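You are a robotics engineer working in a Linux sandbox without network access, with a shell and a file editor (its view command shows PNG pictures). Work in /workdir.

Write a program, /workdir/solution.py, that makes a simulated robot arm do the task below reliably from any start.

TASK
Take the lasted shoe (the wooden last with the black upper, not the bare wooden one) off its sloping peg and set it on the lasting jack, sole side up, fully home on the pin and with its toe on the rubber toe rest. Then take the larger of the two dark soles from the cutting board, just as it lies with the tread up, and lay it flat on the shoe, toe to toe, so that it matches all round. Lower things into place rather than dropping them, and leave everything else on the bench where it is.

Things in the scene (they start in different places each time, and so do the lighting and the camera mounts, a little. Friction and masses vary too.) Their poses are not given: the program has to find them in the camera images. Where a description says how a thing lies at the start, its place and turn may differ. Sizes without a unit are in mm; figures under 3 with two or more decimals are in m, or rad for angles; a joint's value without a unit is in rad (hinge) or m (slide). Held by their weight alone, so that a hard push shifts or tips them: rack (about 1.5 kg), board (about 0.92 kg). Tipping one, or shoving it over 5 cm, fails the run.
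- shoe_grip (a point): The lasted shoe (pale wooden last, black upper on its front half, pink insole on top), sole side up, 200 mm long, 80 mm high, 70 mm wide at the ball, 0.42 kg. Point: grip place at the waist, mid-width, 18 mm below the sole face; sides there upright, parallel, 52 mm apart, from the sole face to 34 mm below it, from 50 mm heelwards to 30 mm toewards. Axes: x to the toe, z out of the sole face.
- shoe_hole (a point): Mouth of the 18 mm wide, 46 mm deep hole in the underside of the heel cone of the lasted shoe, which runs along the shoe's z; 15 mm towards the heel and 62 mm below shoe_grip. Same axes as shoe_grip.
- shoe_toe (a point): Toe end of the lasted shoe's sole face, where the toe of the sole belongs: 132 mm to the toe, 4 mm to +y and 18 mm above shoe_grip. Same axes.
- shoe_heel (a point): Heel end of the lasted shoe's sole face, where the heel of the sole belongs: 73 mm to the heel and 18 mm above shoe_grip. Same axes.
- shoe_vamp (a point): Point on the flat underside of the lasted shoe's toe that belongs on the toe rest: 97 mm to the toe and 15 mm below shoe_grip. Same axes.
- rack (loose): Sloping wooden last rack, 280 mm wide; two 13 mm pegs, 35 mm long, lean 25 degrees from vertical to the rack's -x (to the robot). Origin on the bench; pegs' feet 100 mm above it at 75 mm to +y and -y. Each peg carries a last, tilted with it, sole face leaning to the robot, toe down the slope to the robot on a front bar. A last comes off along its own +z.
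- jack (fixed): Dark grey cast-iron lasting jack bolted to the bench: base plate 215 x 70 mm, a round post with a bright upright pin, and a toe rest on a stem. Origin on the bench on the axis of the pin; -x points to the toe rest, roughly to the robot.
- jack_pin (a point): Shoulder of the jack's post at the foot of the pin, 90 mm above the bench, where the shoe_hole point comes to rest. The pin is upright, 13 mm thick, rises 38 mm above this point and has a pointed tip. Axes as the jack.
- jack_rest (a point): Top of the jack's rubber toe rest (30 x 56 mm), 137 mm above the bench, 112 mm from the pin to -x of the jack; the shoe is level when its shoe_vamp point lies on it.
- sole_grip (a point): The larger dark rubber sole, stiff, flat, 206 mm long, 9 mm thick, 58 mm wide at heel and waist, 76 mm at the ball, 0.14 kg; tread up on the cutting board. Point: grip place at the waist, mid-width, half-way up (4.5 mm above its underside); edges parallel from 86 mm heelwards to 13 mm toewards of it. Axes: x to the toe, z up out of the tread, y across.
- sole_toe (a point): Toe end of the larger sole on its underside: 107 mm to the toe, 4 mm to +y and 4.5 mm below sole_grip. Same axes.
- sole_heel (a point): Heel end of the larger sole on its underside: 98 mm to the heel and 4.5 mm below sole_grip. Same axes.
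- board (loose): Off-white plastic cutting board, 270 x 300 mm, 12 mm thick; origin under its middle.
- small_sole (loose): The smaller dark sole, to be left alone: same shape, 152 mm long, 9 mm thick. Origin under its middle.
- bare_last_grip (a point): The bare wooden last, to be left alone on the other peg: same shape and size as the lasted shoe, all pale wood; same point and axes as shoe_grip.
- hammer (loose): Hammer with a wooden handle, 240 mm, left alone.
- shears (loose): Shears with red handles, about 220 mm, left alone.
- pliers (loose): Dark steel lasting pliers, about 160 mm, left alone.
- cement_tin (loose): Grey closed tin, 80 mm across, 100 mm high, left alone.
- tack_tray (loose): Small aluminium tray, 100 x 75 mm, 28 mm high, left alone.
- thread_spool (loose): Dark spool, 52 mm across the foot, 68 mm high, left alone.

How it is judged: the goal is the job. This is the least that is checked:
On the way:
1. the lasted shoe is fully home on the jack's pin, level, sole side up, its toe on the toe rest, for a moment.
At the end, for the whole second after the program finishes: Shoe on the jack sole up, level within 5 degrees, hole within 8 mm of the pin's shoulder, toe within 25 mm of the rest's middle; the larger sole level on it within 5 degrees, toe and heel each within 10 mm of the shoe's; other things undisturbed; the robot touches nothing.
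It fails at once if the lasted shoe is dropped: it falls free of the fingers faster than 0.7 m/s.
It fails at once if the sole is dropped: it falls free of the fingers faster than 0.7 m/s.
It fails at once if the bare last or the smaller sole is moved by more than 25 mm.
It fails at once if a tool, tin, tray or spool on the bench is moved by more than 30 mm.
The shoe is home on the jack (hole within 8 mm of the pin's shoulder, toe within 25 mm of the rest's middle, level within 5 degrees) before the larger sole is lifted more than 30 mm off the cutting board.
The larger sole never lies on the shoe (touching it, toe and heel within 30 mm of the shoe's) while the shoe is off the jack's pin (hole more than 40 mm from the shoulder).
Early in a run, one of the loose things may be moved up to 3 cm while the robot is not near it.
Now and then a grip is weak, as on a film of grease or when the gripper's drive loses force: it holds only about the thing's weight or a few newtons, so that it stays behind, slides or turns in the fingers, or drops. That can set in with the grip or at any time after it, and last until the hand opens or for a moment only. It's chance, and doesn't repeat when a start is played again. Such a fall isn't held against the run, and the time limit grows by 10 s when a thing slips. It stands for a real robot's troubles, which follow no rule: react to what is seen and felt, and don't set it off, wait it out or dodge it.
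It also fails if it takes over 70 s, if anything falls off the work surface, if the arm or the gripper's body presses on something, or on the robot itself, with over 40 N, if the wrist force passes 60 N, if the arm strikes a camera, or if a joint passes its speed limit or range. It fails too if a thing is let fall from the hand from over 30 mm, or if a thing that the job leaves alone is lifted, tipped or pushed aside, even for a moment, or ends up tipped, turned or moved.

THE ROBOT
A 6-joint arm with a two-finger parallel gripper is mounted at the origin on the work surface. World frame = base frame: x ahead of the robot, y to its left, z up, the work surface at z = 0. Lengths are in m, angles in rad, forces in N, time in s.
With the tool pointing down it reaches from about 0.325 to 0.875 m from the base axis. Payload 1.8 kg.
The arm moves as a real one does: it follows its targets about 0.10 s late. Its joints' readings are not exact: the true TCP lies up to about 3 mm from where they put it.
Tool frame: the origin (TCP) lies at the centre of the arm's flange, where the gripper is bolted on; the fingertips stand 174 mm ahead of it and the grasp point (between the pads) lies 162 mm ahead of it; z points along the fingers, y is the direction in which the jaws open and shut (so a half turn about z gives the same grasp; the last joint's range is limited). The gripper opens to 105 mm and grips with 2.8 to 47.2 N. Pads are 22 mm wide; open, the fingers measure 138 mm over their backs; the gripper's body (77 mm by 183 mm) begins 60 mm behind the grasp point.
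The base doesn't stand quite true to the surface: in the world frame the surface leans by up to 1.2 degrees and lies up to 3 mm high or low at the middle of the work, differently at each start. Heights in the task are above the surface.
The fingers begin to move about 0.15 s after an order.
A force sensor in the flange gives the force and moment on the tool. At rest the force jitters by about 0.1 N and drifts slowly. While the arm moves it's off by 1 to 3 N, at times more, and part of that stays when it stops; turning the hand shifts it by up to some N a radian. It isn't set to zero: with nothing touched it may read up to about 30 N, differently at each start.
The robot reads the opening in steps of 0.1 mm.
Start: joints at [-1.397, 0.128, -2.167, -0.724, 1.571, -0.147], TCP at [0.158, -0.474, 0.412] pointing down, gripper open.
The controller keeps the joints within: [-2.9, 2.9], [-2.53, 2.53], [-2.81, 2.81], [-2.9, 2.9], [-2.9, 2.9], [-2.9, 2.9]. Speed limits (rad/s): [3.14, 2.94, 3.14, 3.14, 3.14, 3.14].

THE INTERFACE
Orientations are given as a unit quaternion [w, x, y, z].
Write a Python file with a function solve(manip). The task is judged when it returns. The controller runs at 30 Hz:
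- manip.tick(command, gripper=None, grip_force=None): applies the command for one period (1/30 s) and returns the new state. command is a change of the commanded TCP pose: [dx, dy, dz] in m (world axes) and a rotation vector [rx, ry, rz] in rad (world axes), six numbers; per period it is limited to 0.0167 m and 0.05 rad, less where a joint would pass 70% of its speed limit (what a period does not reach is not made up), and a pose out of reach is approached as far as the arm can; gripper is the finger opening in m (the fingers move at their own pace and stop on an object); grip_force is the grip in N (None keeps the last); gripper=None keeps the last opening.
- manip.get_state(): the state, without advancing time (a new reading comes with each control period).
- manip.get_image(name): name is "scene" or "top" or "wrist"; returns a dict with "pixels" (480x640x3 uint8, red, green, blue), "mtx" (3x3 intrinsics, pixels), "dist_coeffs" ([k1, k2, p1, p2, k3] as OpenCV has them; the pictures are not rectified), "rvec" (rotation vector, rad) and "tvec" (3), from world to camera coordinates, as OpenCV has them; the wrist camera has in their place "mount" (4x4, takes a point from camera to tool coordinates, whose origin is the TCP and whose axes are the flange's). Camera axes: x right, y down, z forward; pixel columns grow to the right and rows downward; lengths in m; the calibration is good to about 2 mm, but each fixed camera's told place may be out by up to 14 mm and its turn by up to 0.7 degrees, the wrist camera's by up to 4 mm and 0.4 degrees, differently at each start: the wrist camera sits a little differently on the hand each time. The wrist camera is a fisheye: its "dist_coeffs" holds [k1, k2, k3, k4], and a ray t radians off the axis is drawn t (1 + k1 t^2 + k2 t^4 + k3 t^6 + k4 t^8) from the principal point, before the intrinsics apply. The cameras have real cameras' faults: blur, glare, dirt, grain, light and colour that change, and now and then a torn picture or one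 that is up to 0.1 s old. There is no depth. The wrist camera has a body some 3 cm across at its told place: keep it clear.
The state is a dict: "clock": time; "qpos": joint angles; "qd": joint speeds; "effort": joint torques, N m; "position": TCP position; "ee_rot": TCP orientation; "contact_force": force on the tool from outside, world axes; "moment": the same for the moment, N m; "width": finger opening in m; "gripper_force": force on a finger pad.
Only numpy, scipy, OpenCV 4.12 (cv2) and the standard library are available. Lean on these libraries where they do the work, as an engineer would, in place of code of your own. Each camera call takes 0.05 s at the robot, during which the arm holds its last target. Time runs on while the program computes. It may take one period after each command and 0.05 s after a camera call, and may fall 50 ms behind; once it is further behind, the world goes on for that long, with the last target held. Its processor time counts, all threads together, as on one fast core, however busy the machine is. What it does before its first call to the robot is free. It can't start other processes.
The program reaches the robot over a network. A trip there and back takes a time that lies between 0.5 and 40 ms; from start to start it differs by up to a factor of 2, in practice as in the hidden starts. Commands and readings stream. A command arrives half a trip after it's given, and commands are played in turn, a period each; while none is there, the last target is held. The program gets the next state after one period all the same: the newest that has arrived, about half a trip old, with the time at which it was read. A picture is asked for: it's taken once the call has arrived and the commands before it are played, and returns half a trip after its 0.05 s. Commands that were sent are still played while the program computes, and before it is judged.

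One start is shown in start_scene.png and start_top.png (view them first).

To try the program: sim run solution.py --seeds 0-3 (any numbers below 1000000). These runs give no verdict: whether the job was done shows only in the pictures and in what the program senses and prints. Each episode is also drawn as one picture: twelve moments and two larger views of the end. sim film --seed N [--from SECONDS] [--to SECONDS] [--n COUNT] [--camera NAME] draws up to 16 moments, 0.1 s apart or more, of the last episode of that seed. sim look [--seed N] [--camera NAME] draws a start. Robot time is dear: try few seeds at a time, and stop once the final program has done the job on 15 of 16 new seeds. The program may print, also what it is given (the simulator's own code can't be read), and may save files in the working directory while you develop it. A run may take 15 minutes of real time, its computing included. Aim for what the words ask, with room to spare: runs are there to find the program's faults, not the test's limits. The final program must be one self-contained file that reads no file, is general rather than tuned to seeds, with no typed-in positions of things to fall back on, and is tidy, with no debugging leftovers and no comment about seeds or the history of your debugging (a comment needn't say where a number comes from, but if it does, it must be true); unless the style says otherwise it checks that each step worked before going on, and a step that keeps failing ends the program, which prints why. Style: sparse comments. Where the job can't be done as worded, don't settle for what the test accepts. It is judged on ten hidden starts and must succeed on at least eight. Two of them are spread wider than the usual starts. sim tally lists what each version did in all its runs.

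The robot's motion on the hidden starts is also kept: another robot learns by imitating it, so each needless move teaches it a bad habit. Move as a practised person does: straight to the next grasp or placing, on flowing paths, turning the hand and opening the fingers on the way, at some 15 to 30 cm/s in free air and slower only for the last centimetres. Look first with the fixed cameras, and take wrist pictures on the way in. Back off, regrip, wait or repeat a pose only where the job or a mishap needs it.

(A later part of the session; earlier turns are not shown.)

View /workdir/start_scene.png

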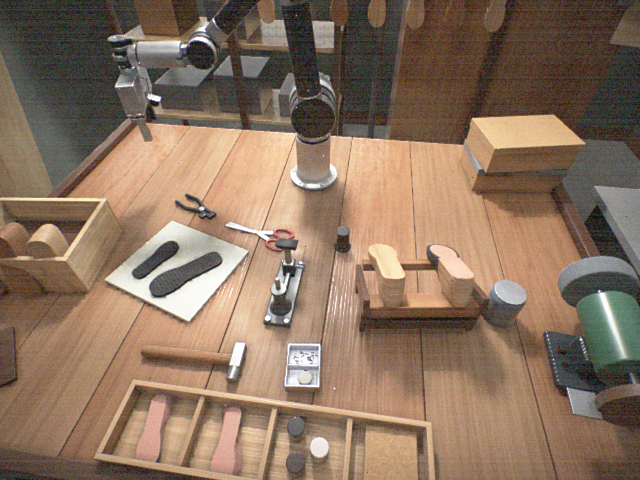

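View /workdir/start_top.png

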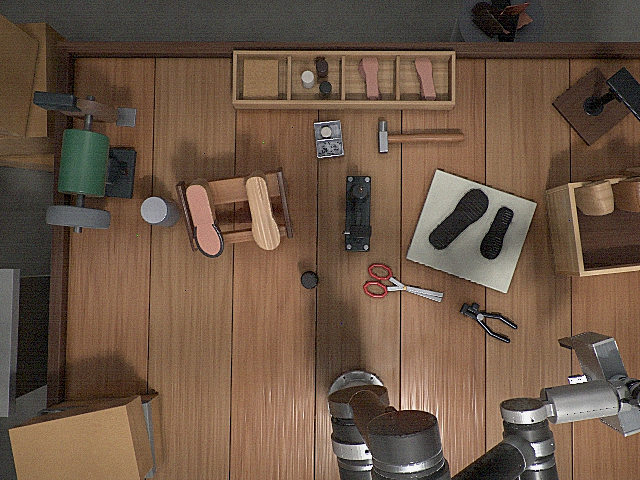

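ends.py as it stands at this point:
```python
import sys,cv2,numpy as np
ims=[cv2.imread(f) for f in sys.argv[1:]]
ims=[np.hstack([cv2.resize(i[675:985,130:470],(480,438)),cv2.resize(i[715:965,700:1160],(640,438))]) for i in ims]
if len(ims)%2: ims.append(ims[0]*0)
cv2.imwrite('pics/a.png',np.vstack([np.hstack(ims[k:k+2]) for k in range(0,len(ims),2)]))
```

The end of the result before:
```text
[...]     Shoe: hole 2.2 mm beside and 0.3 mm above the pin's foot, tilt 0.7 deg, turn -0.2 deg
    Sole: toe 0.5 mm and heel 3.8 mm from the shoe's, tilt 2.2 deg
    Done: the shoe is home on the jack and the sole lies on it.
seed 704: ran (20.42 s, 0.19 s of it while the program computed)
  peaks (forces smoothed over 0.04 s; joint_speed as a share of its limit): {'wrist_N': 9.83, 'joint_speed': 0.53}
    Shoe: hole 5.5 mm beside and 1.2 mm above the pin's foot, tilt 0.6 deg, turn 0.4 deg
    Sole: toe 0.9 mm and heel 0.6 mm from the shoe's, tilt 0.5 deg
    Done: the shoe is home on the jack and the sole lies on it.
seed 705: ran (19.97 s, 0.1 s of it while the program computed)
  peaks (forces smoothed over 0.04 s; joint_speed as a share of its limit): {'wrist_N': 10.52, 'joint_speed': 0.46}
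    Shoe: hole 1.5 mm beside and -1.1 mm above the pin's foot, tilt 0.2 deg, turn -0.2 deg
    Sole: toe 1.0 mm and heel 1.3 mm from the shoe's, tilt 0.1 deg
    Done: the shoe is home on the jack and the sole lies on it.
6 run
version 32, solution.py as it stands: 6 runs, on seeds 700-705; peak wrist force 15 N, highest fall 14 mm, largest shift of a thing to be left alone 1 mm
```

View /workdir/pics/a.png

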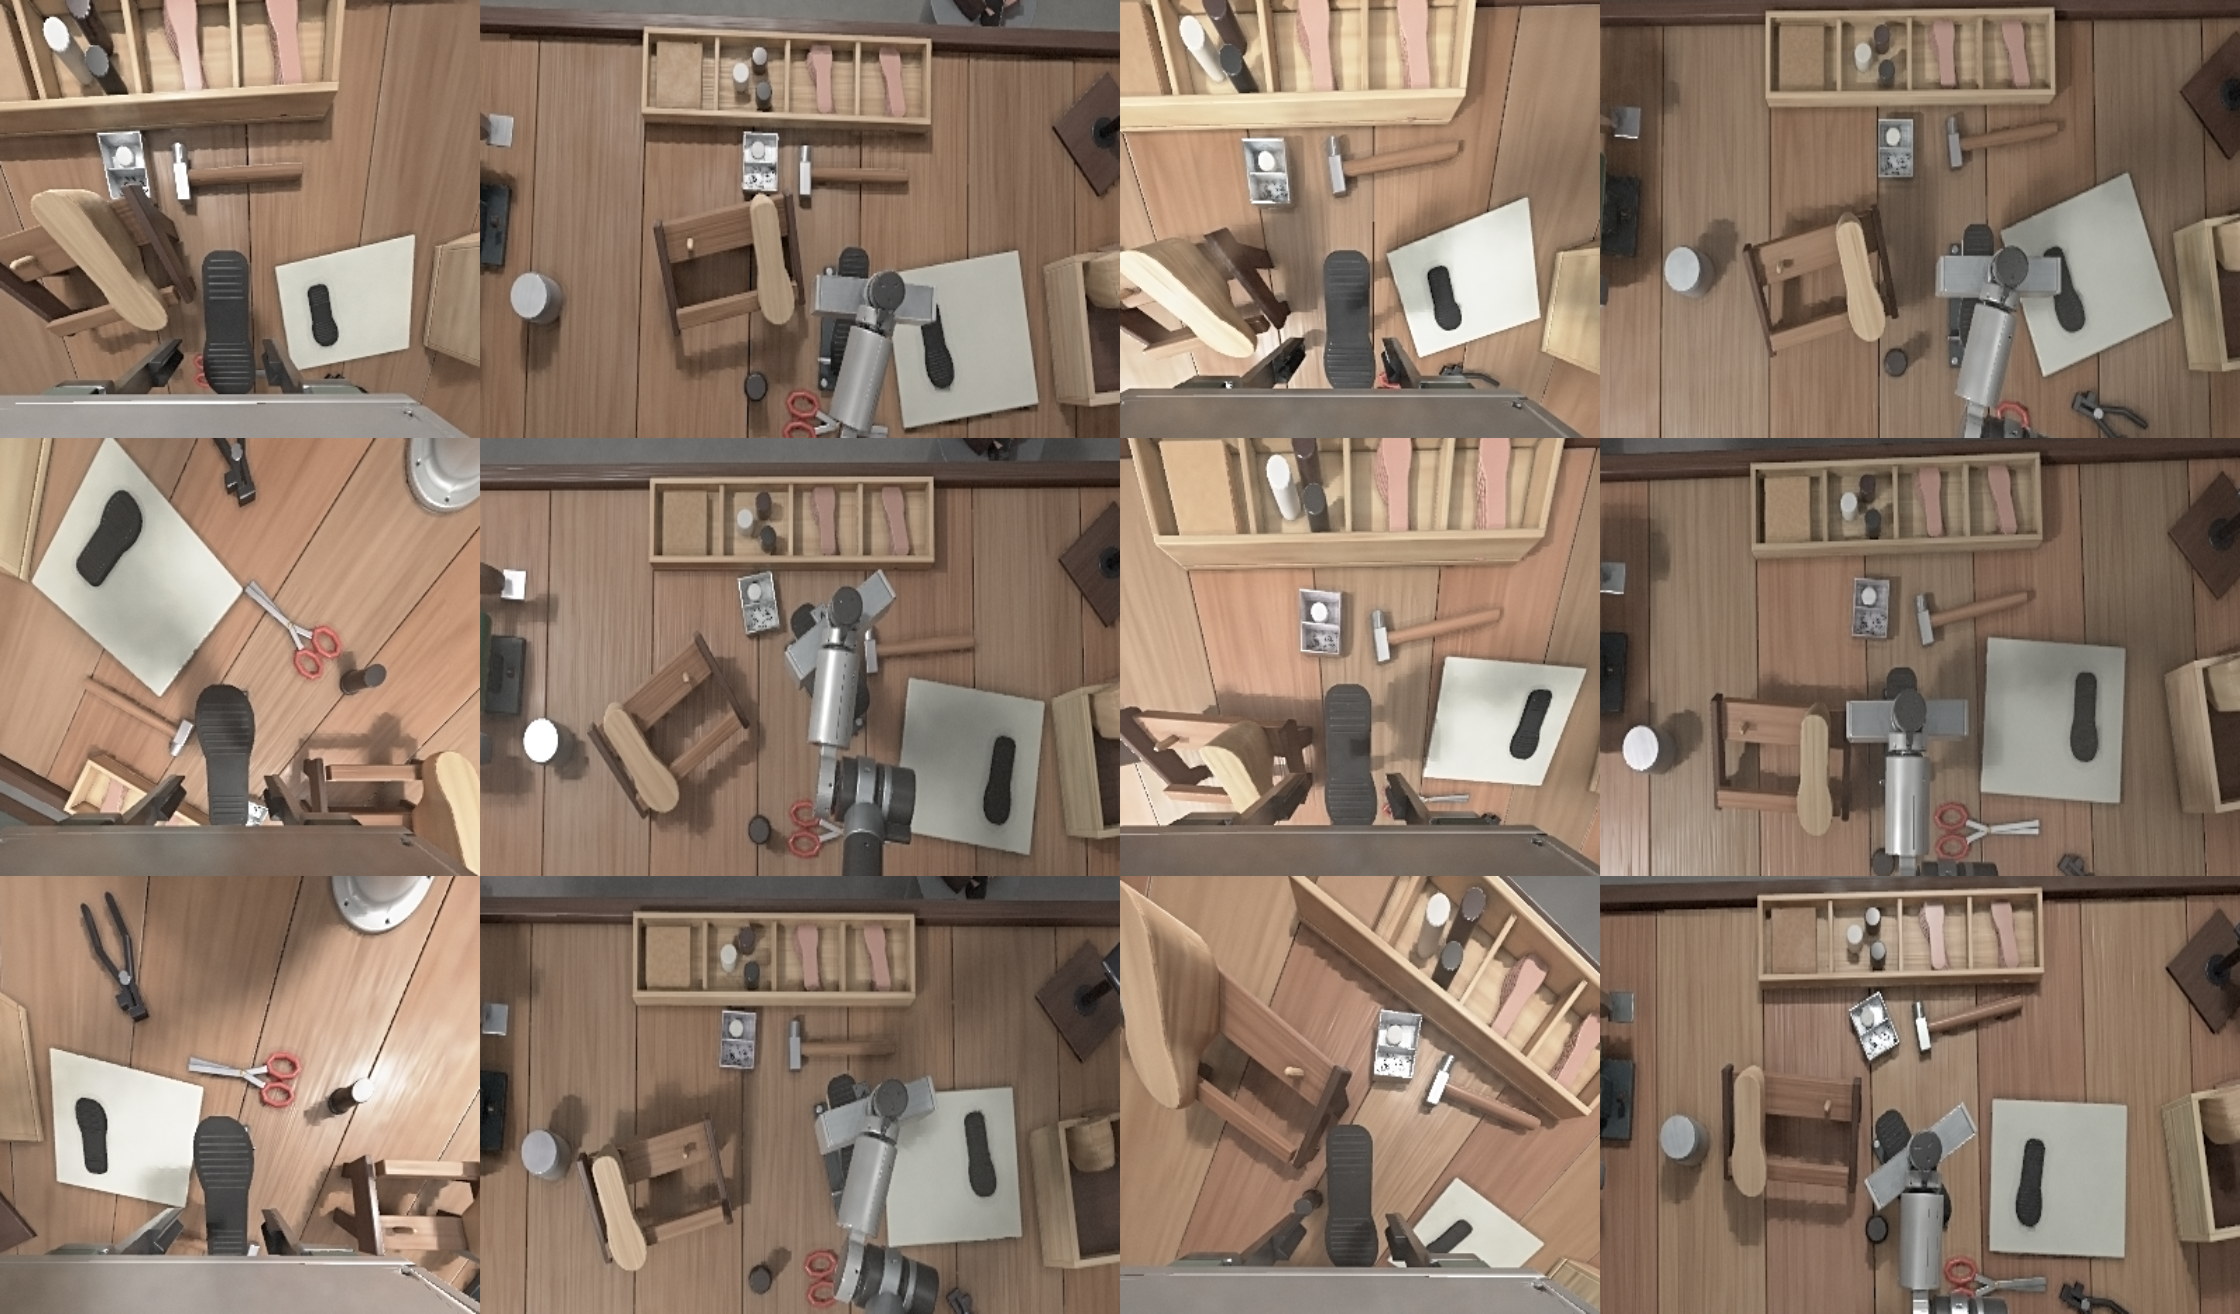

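```bash
cd /workdir && sim run solution.py --seeds 706-710 2>&1 | cut -c1-200 | grep -v "drawn\|printed"; python3 ends.py pics/film_*_70[6-9].png pics/film_*_710.png; sim tally | tail -1
```

View /workdir/pics/a.png

```text
seed 706: ran (23.97 s, 0.23 s of it while the program computed)
  peaks (forces smoothed over 0.04 s; joint_speed as a share of its limit): {'wrist_N': 15.9, 'joint_speed': 0.5}
    Shoe: hole 0.9 mm beside and -1.7 mm above the pin's foot, tilt 0.3 deg, turn -0.5 deg
    15.0 s: the grip on the sole is too weak
    Sole: toe 1.5 mm and heel 1.4 mm from the shoe's, tilt 0.0 deg
    Done: the shoe is home on the jack and the sole lies on it.
seed 707: ran (20.62 s, 0.23 s of it while the program computed)
  peaks (forces smoothed over 0.04 s; joint_speed as a share of its limit): {'wrist_N': 10.75, 'joint_speed': 0.53}
    Shoe: hole 1.0 mm beside and -2.9 mm above the pin's foot, tilt 0.2 deg, turn 0.2 deg
    Sole: toe 1.4 mm and heel 1.4 mm from the shoe's, tilt 0.3 deg
    Done: the shoe is home on the jack and the sole lies on it.
seed 708: ran (25.21 s, 0.26 s of it while the program computed)
  peaks (forces smoothed over 0.04 s; joint_speed as a share of its limit): {'wrist_N': 6.1, 'joint_speed': 0.58}
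    5.6 s: the grip on the shoe is too weak
    Shoe: hole 2.4 mm beside and -1.3 mm above the pin's foot, tilt 0.3 deg, turn 0.2 deg
    Sole: toe 0.7 mm and heel 0.8 mm from the shoe's, tilt 0.2 deg
    Done: the shoe is home on the jack and the sole lies on it.
seed 709: ran (20.88 s, 0.23 s of it while the program computed)
  peaks (forces smoothed over 0.04 s; joint_speed as a share of its limit): {'wrist_N': 9.07, 'joint_speed': 0.41}
    Shoe: hole 2.9 mm beside and 0.6 mm above the pin's foot, tilt 0.9 deg, turn -0.3 deg
    Sole: toe 0.7 mm and heel 0.8 mm from the shoe's, tilt 0.6 deg
    Done: the shoe is home on the jack and the sole lies on it.
seed 710: ran (20.48 s, 0.21 s of it while the program computed)
  peaks (forces smoothed over 0.04 s; joint_speed as a share of its limit): {'wrist_N': 8.14, 'joint_speed': 0.56}
    Shoe: hole 1.3 mm beside and 1.3 mm above the pin's foot, tilt 0.7 deg, turn 0.1 deg
    Sole: toe 0.8 mm and heel 1.0 mm from the shoe's, tilt 0.3 deg
    Done: the shoe is home on the jack and the sole lies on it.
5 run
version 32, solution.py as it stands: 11 runs, on seeds 700-710; peak wrist force 16 N, highest fall 14 mm, largest shift of a thing to be left alone 2 mm
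```

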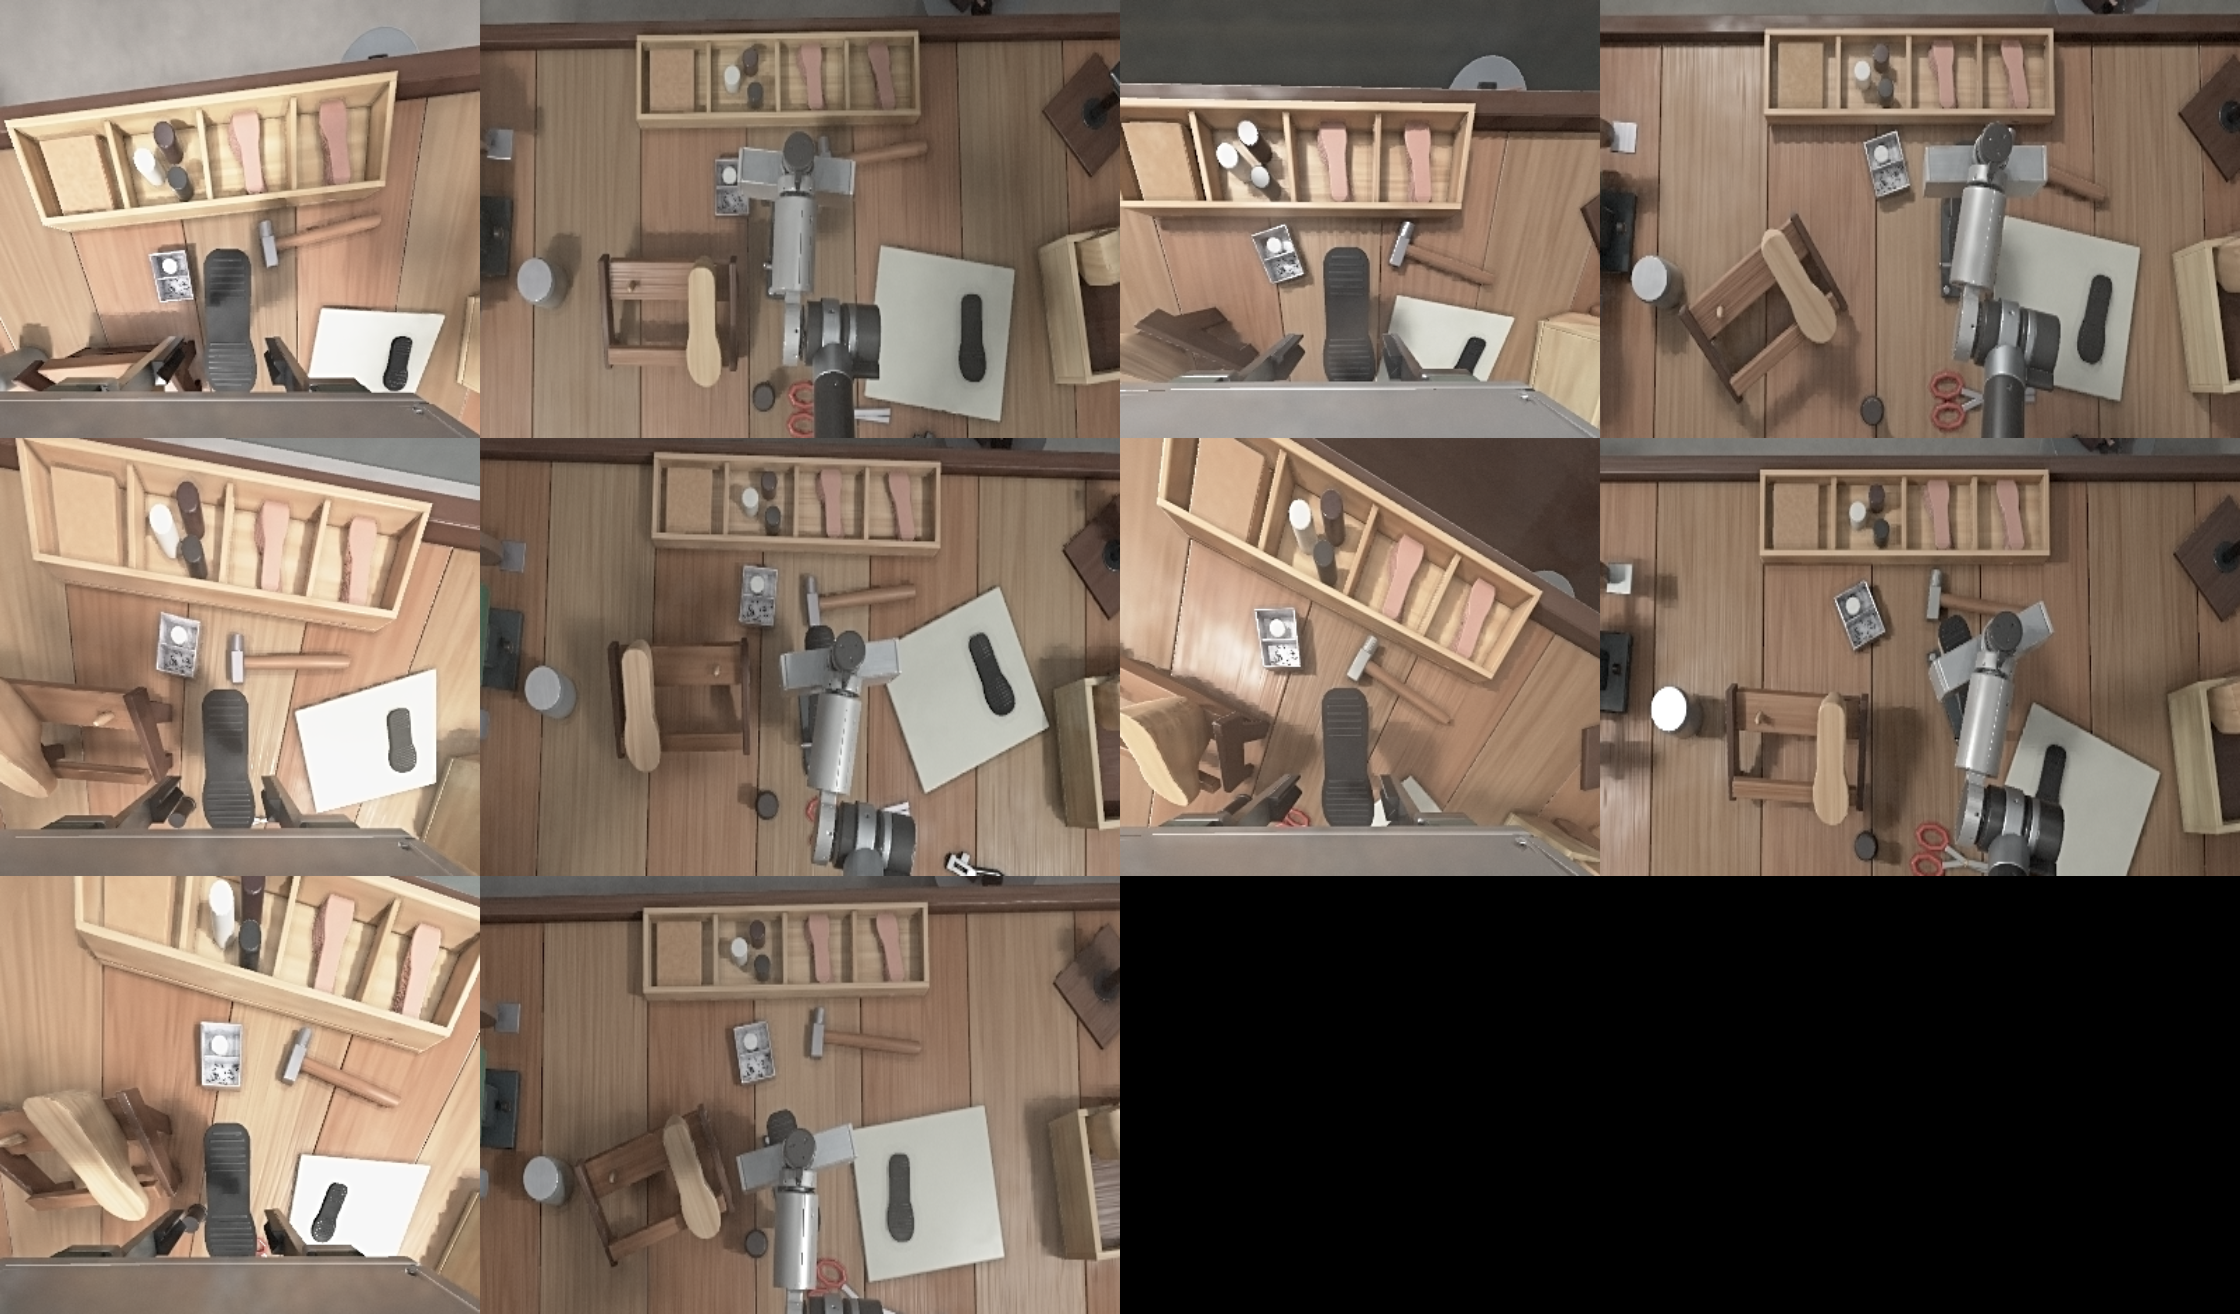

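```bash
cd /workdir && sim run solution.py --seeds 711-715 2>&1 | cut -c1-200 | grep -v "drawn\|printed"; python3 ends.py pics/film_*_71[1-5].png; sim tally | tail -12; grep -n "^import\|^from\|#" solution.py
```

View /workdir/pics/a.png

```text
seed 711: ran (19.49 s, 0.25 s of it while the program computed)
  peaks (forces smoothed over 0.04 s; joint_speed as a share of its limit): {'wrist_N': 10.01, 'joint_speed': 0.65}
    Shoe: hole 3.7 mm beside and -0.3 mm above the pin's foot, tilt 0.3 deg, turn 0.7 deg
    Sole: toe 1.0 mm and heel 1.0 mm from the shoe's, tilt 0.2 deg
    Done: the shoe is home on the jack and the sole lies on it.
seed 712: ran (22.14 s, 0.23 s of it while the program computed)
  peaks (forces smoothed over 0.04 s; joint_speed as a share of its limit): {'wrist_N': 19.0, 'joint_speed': 0.65}
    Shoe: hole 5.6 mm beside and 0.8 mm above the pin's foot, tilt 0.5 deg, turn 2.9 deg
    Sole: toe 1.0 mm and heel 1.1 mm from the shoe's, tilt 0.2 deg
    Done: the shoe is home on the jack and the sole lies on it.
seed 713: ran (22.42 s, 0.23 s of it while the program computed)
  peaks (forces smoothed over 0.04 s; joint_speed as a share of its limit): {'wrist_N': 10.28, 'joint_speed': 0.5}
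    5.6 s: the grip on the shoe is too weak
    Shoe: hole 2.1 mm beside and -3.3 mm above the pin's foot, tilt 0.8 deg, turn 0.0 deg
    Sole: toe 1.4 mm and heel 1.6 mm from the shoe's, tilt 0.2 deg
    Done: the shoe is home on the jack and the sole lies on it.
seed 714: ran (19.81 s, 0.24 s of it while the program computed)
  peaks (forces smoothed over 0.04 s; joint_speed as a share of its limit): {'wrist_N': 12.29, 'joint_speed': 0.49}
    Shoe: hole 4.3 mm beside and -4.2 mm above the pin's foot, tilt 1.2 deg, turn -0.9 deg
    Sole: toe 3.5 mm and heel 3.3 mm from the shoe's, tilt 0.3 deg
    Done: the shoe is home on the jack and the sole lies on it.
seed 715: ran (22.17 s, 0.2 s of it while the program computed)
  peaks (forces smoothed over 0.04 s; joint_speed as a share of its limit): {'wrist_N': 15.11, 'joint_speed': 0.66}
    Shoe: hole 1.1 mm beside and -1.6 mm above the pin's foot, tilt 0.2 deg, turn -0.4 deg
    Sole: toe 1.1 mm and heel 1.3 mm from the shoe's, tilt 0.2 deg
    Done: the shoe is home on the jack and the sole lies on it.
5 run
version 21, dev.py: 2 runs, on seeds 16,200; peak wrist force 16 N, highest fall 1 mm, largest shift of a thing to be left alone 2 mm
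version 22, solution.py: 16 runs, on seeds 300-315; peak wrist force 25 N, highest fall 0 mm, largest shift of a thing to be left alone 7 mm
version 23, dev.py: 2 runs, on seeds 311,315; peak wrist force 8 N, highest fall 0 mm, largest shift of a thing to be left alone 1 mm
version 24, dev.py: 3 runs, on seeds 311,315,405; peak wrist force 8 N, highest fall 0 mm, largest shift of a thing to be left alone 0 mm
version 25, solution.py: 6 runs, on seeds 400-405; peak wrist force 25 N, highest fall 0 mm, largest shift of a thing to be left alone 0 mm
version 26, dev.py: 2 runs, on seeds 403,509; peak wrist force 26 N, highest fall 1 mm, largest shift of a thing to be left alone 17 mm
version 27, f5.py: 1 runs, on seeds 405; peak wrist force 12 N, highest fall 0 mm, largest shift of a thing to be left alone 1 mm
version 28, solution.py: 11 runs, on seeds 500-510; peak wrist force 18 N, highest fall 1 mm, largest shift of a thing to be left alone 17 mm
version 29, dev.py: 2 runs, on seeds 311,509; peak wrist force 7 N, highest fall 1 mm, largest shift of a thing to be left alone 1 mm
version 30, dev.py: 4 runs, on seeds 16,200,509,603; peak wrist force 22 N, highest fall 2 mm, largest shift of a thing to be left alone 2 mm
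version 31, solution.py: 6 runs, on seeds 600-605; peak wrist force 14 N, highest fall 3 mm, largest shift of a thing to be left alone 1 mm
version 32, solution.py as it stands: 16 runs, on seeds 700-715; peak wrist force 19 N, highest fall 14 mm, largest shift of a thing to be left alone 2 mm
2:from collections import namedtuple
4:import cv2
5:import numpy as np
6:from scipy import fft
7:from scipy.interpolate import BSpline
8:from scipy.optimize import least_squares
9:from scipy.spatial.transform import Rotation
31:# ---------------------------------------------------------------- poses
76:# ---------------------------------------------------------------- shapes
77:# Outlines are given in mm and run so that the darker side is on the left, as seen by the camera.
80:# depth: height of the wall under each point; tone: colour weights; roofs: own parts that hide lower ones
146:# The jack's frame is put at the foot of its pin.
166:# ---------------------------------------------------------------- vision
369:            # The faint rim of its shadow can hold a fit off the sole's true edge.
418:# ---------------------------------------------------------------- arm
419:# The hand frame lies at the grasp point: z back along the fingers, x towards the wrist camera.
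420:# A waypoint is its position, heading, pitch and roll.
557:            # The target stands still during a picture: longer steps before and after make up for it.
628:            # The joints stick, so it takes a larger pull to get clear than to stay clear.
646:# ---------------------------------------------------------------- job
689:    # ---- seeing
753:            # A shoe that has swung toe down shows the back of its heel in place of the pink insole.
764:    # ---- handling
830:                # A fingertip may be riding up onto it, so rise as the jaws open.
849:    # ---- the shoe
860:            # Close up, the hand's shadow can hide the outline.
996:    # ---- the sole
1048:        # The edge is too thin to trust the camera for its height, so the fingertips feel for the board.
1057:            # Next time keep away from that side; the wide-open jaws will sweep the sole in.
```

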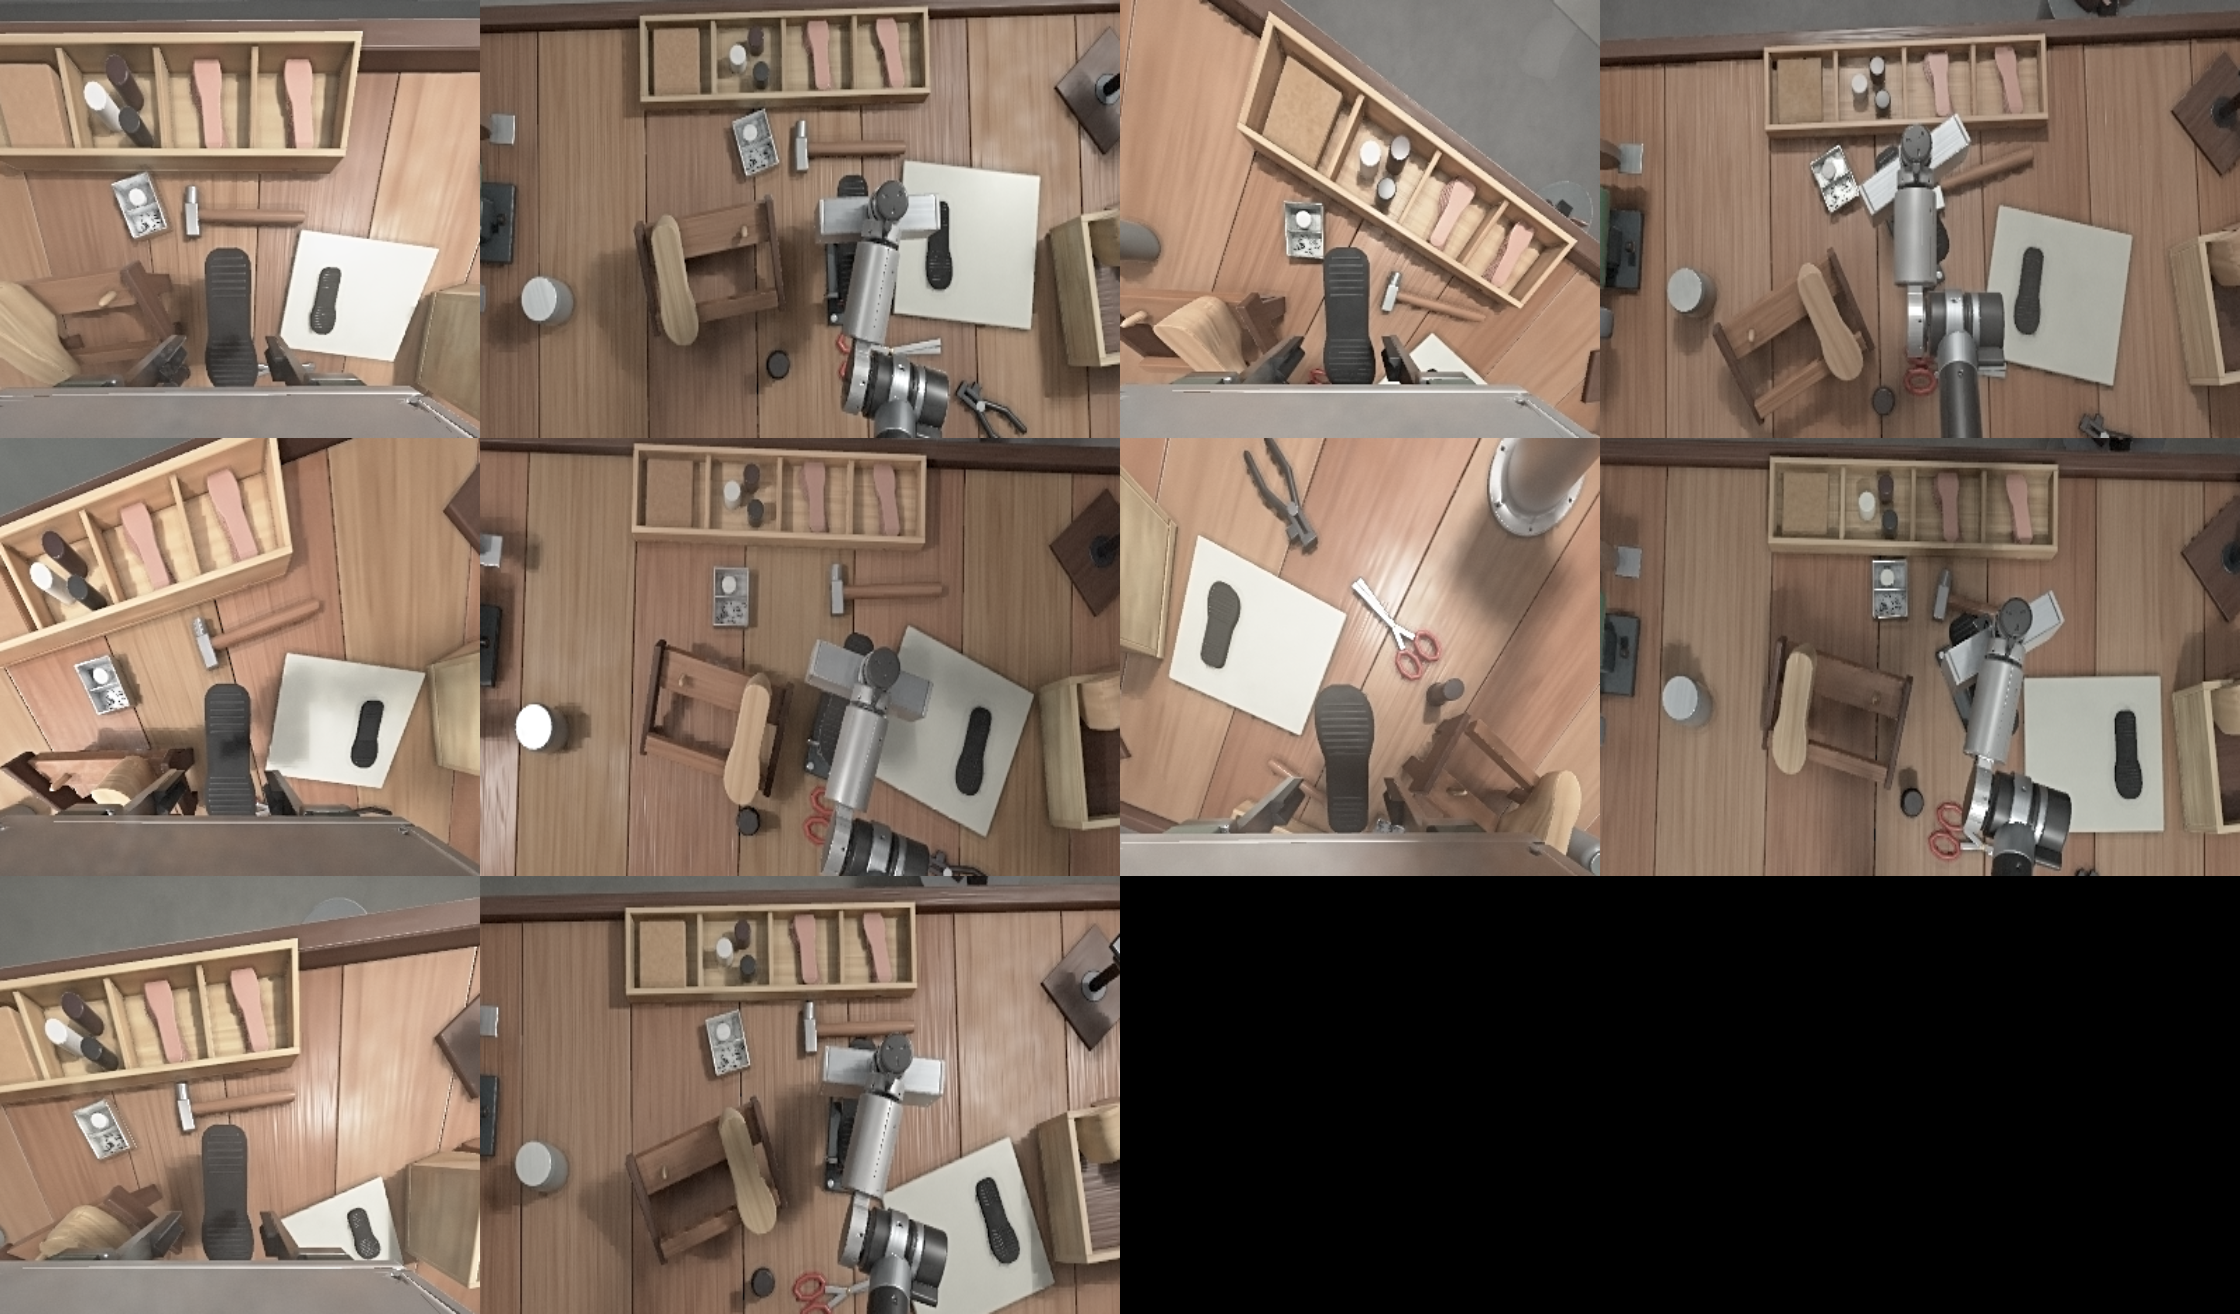

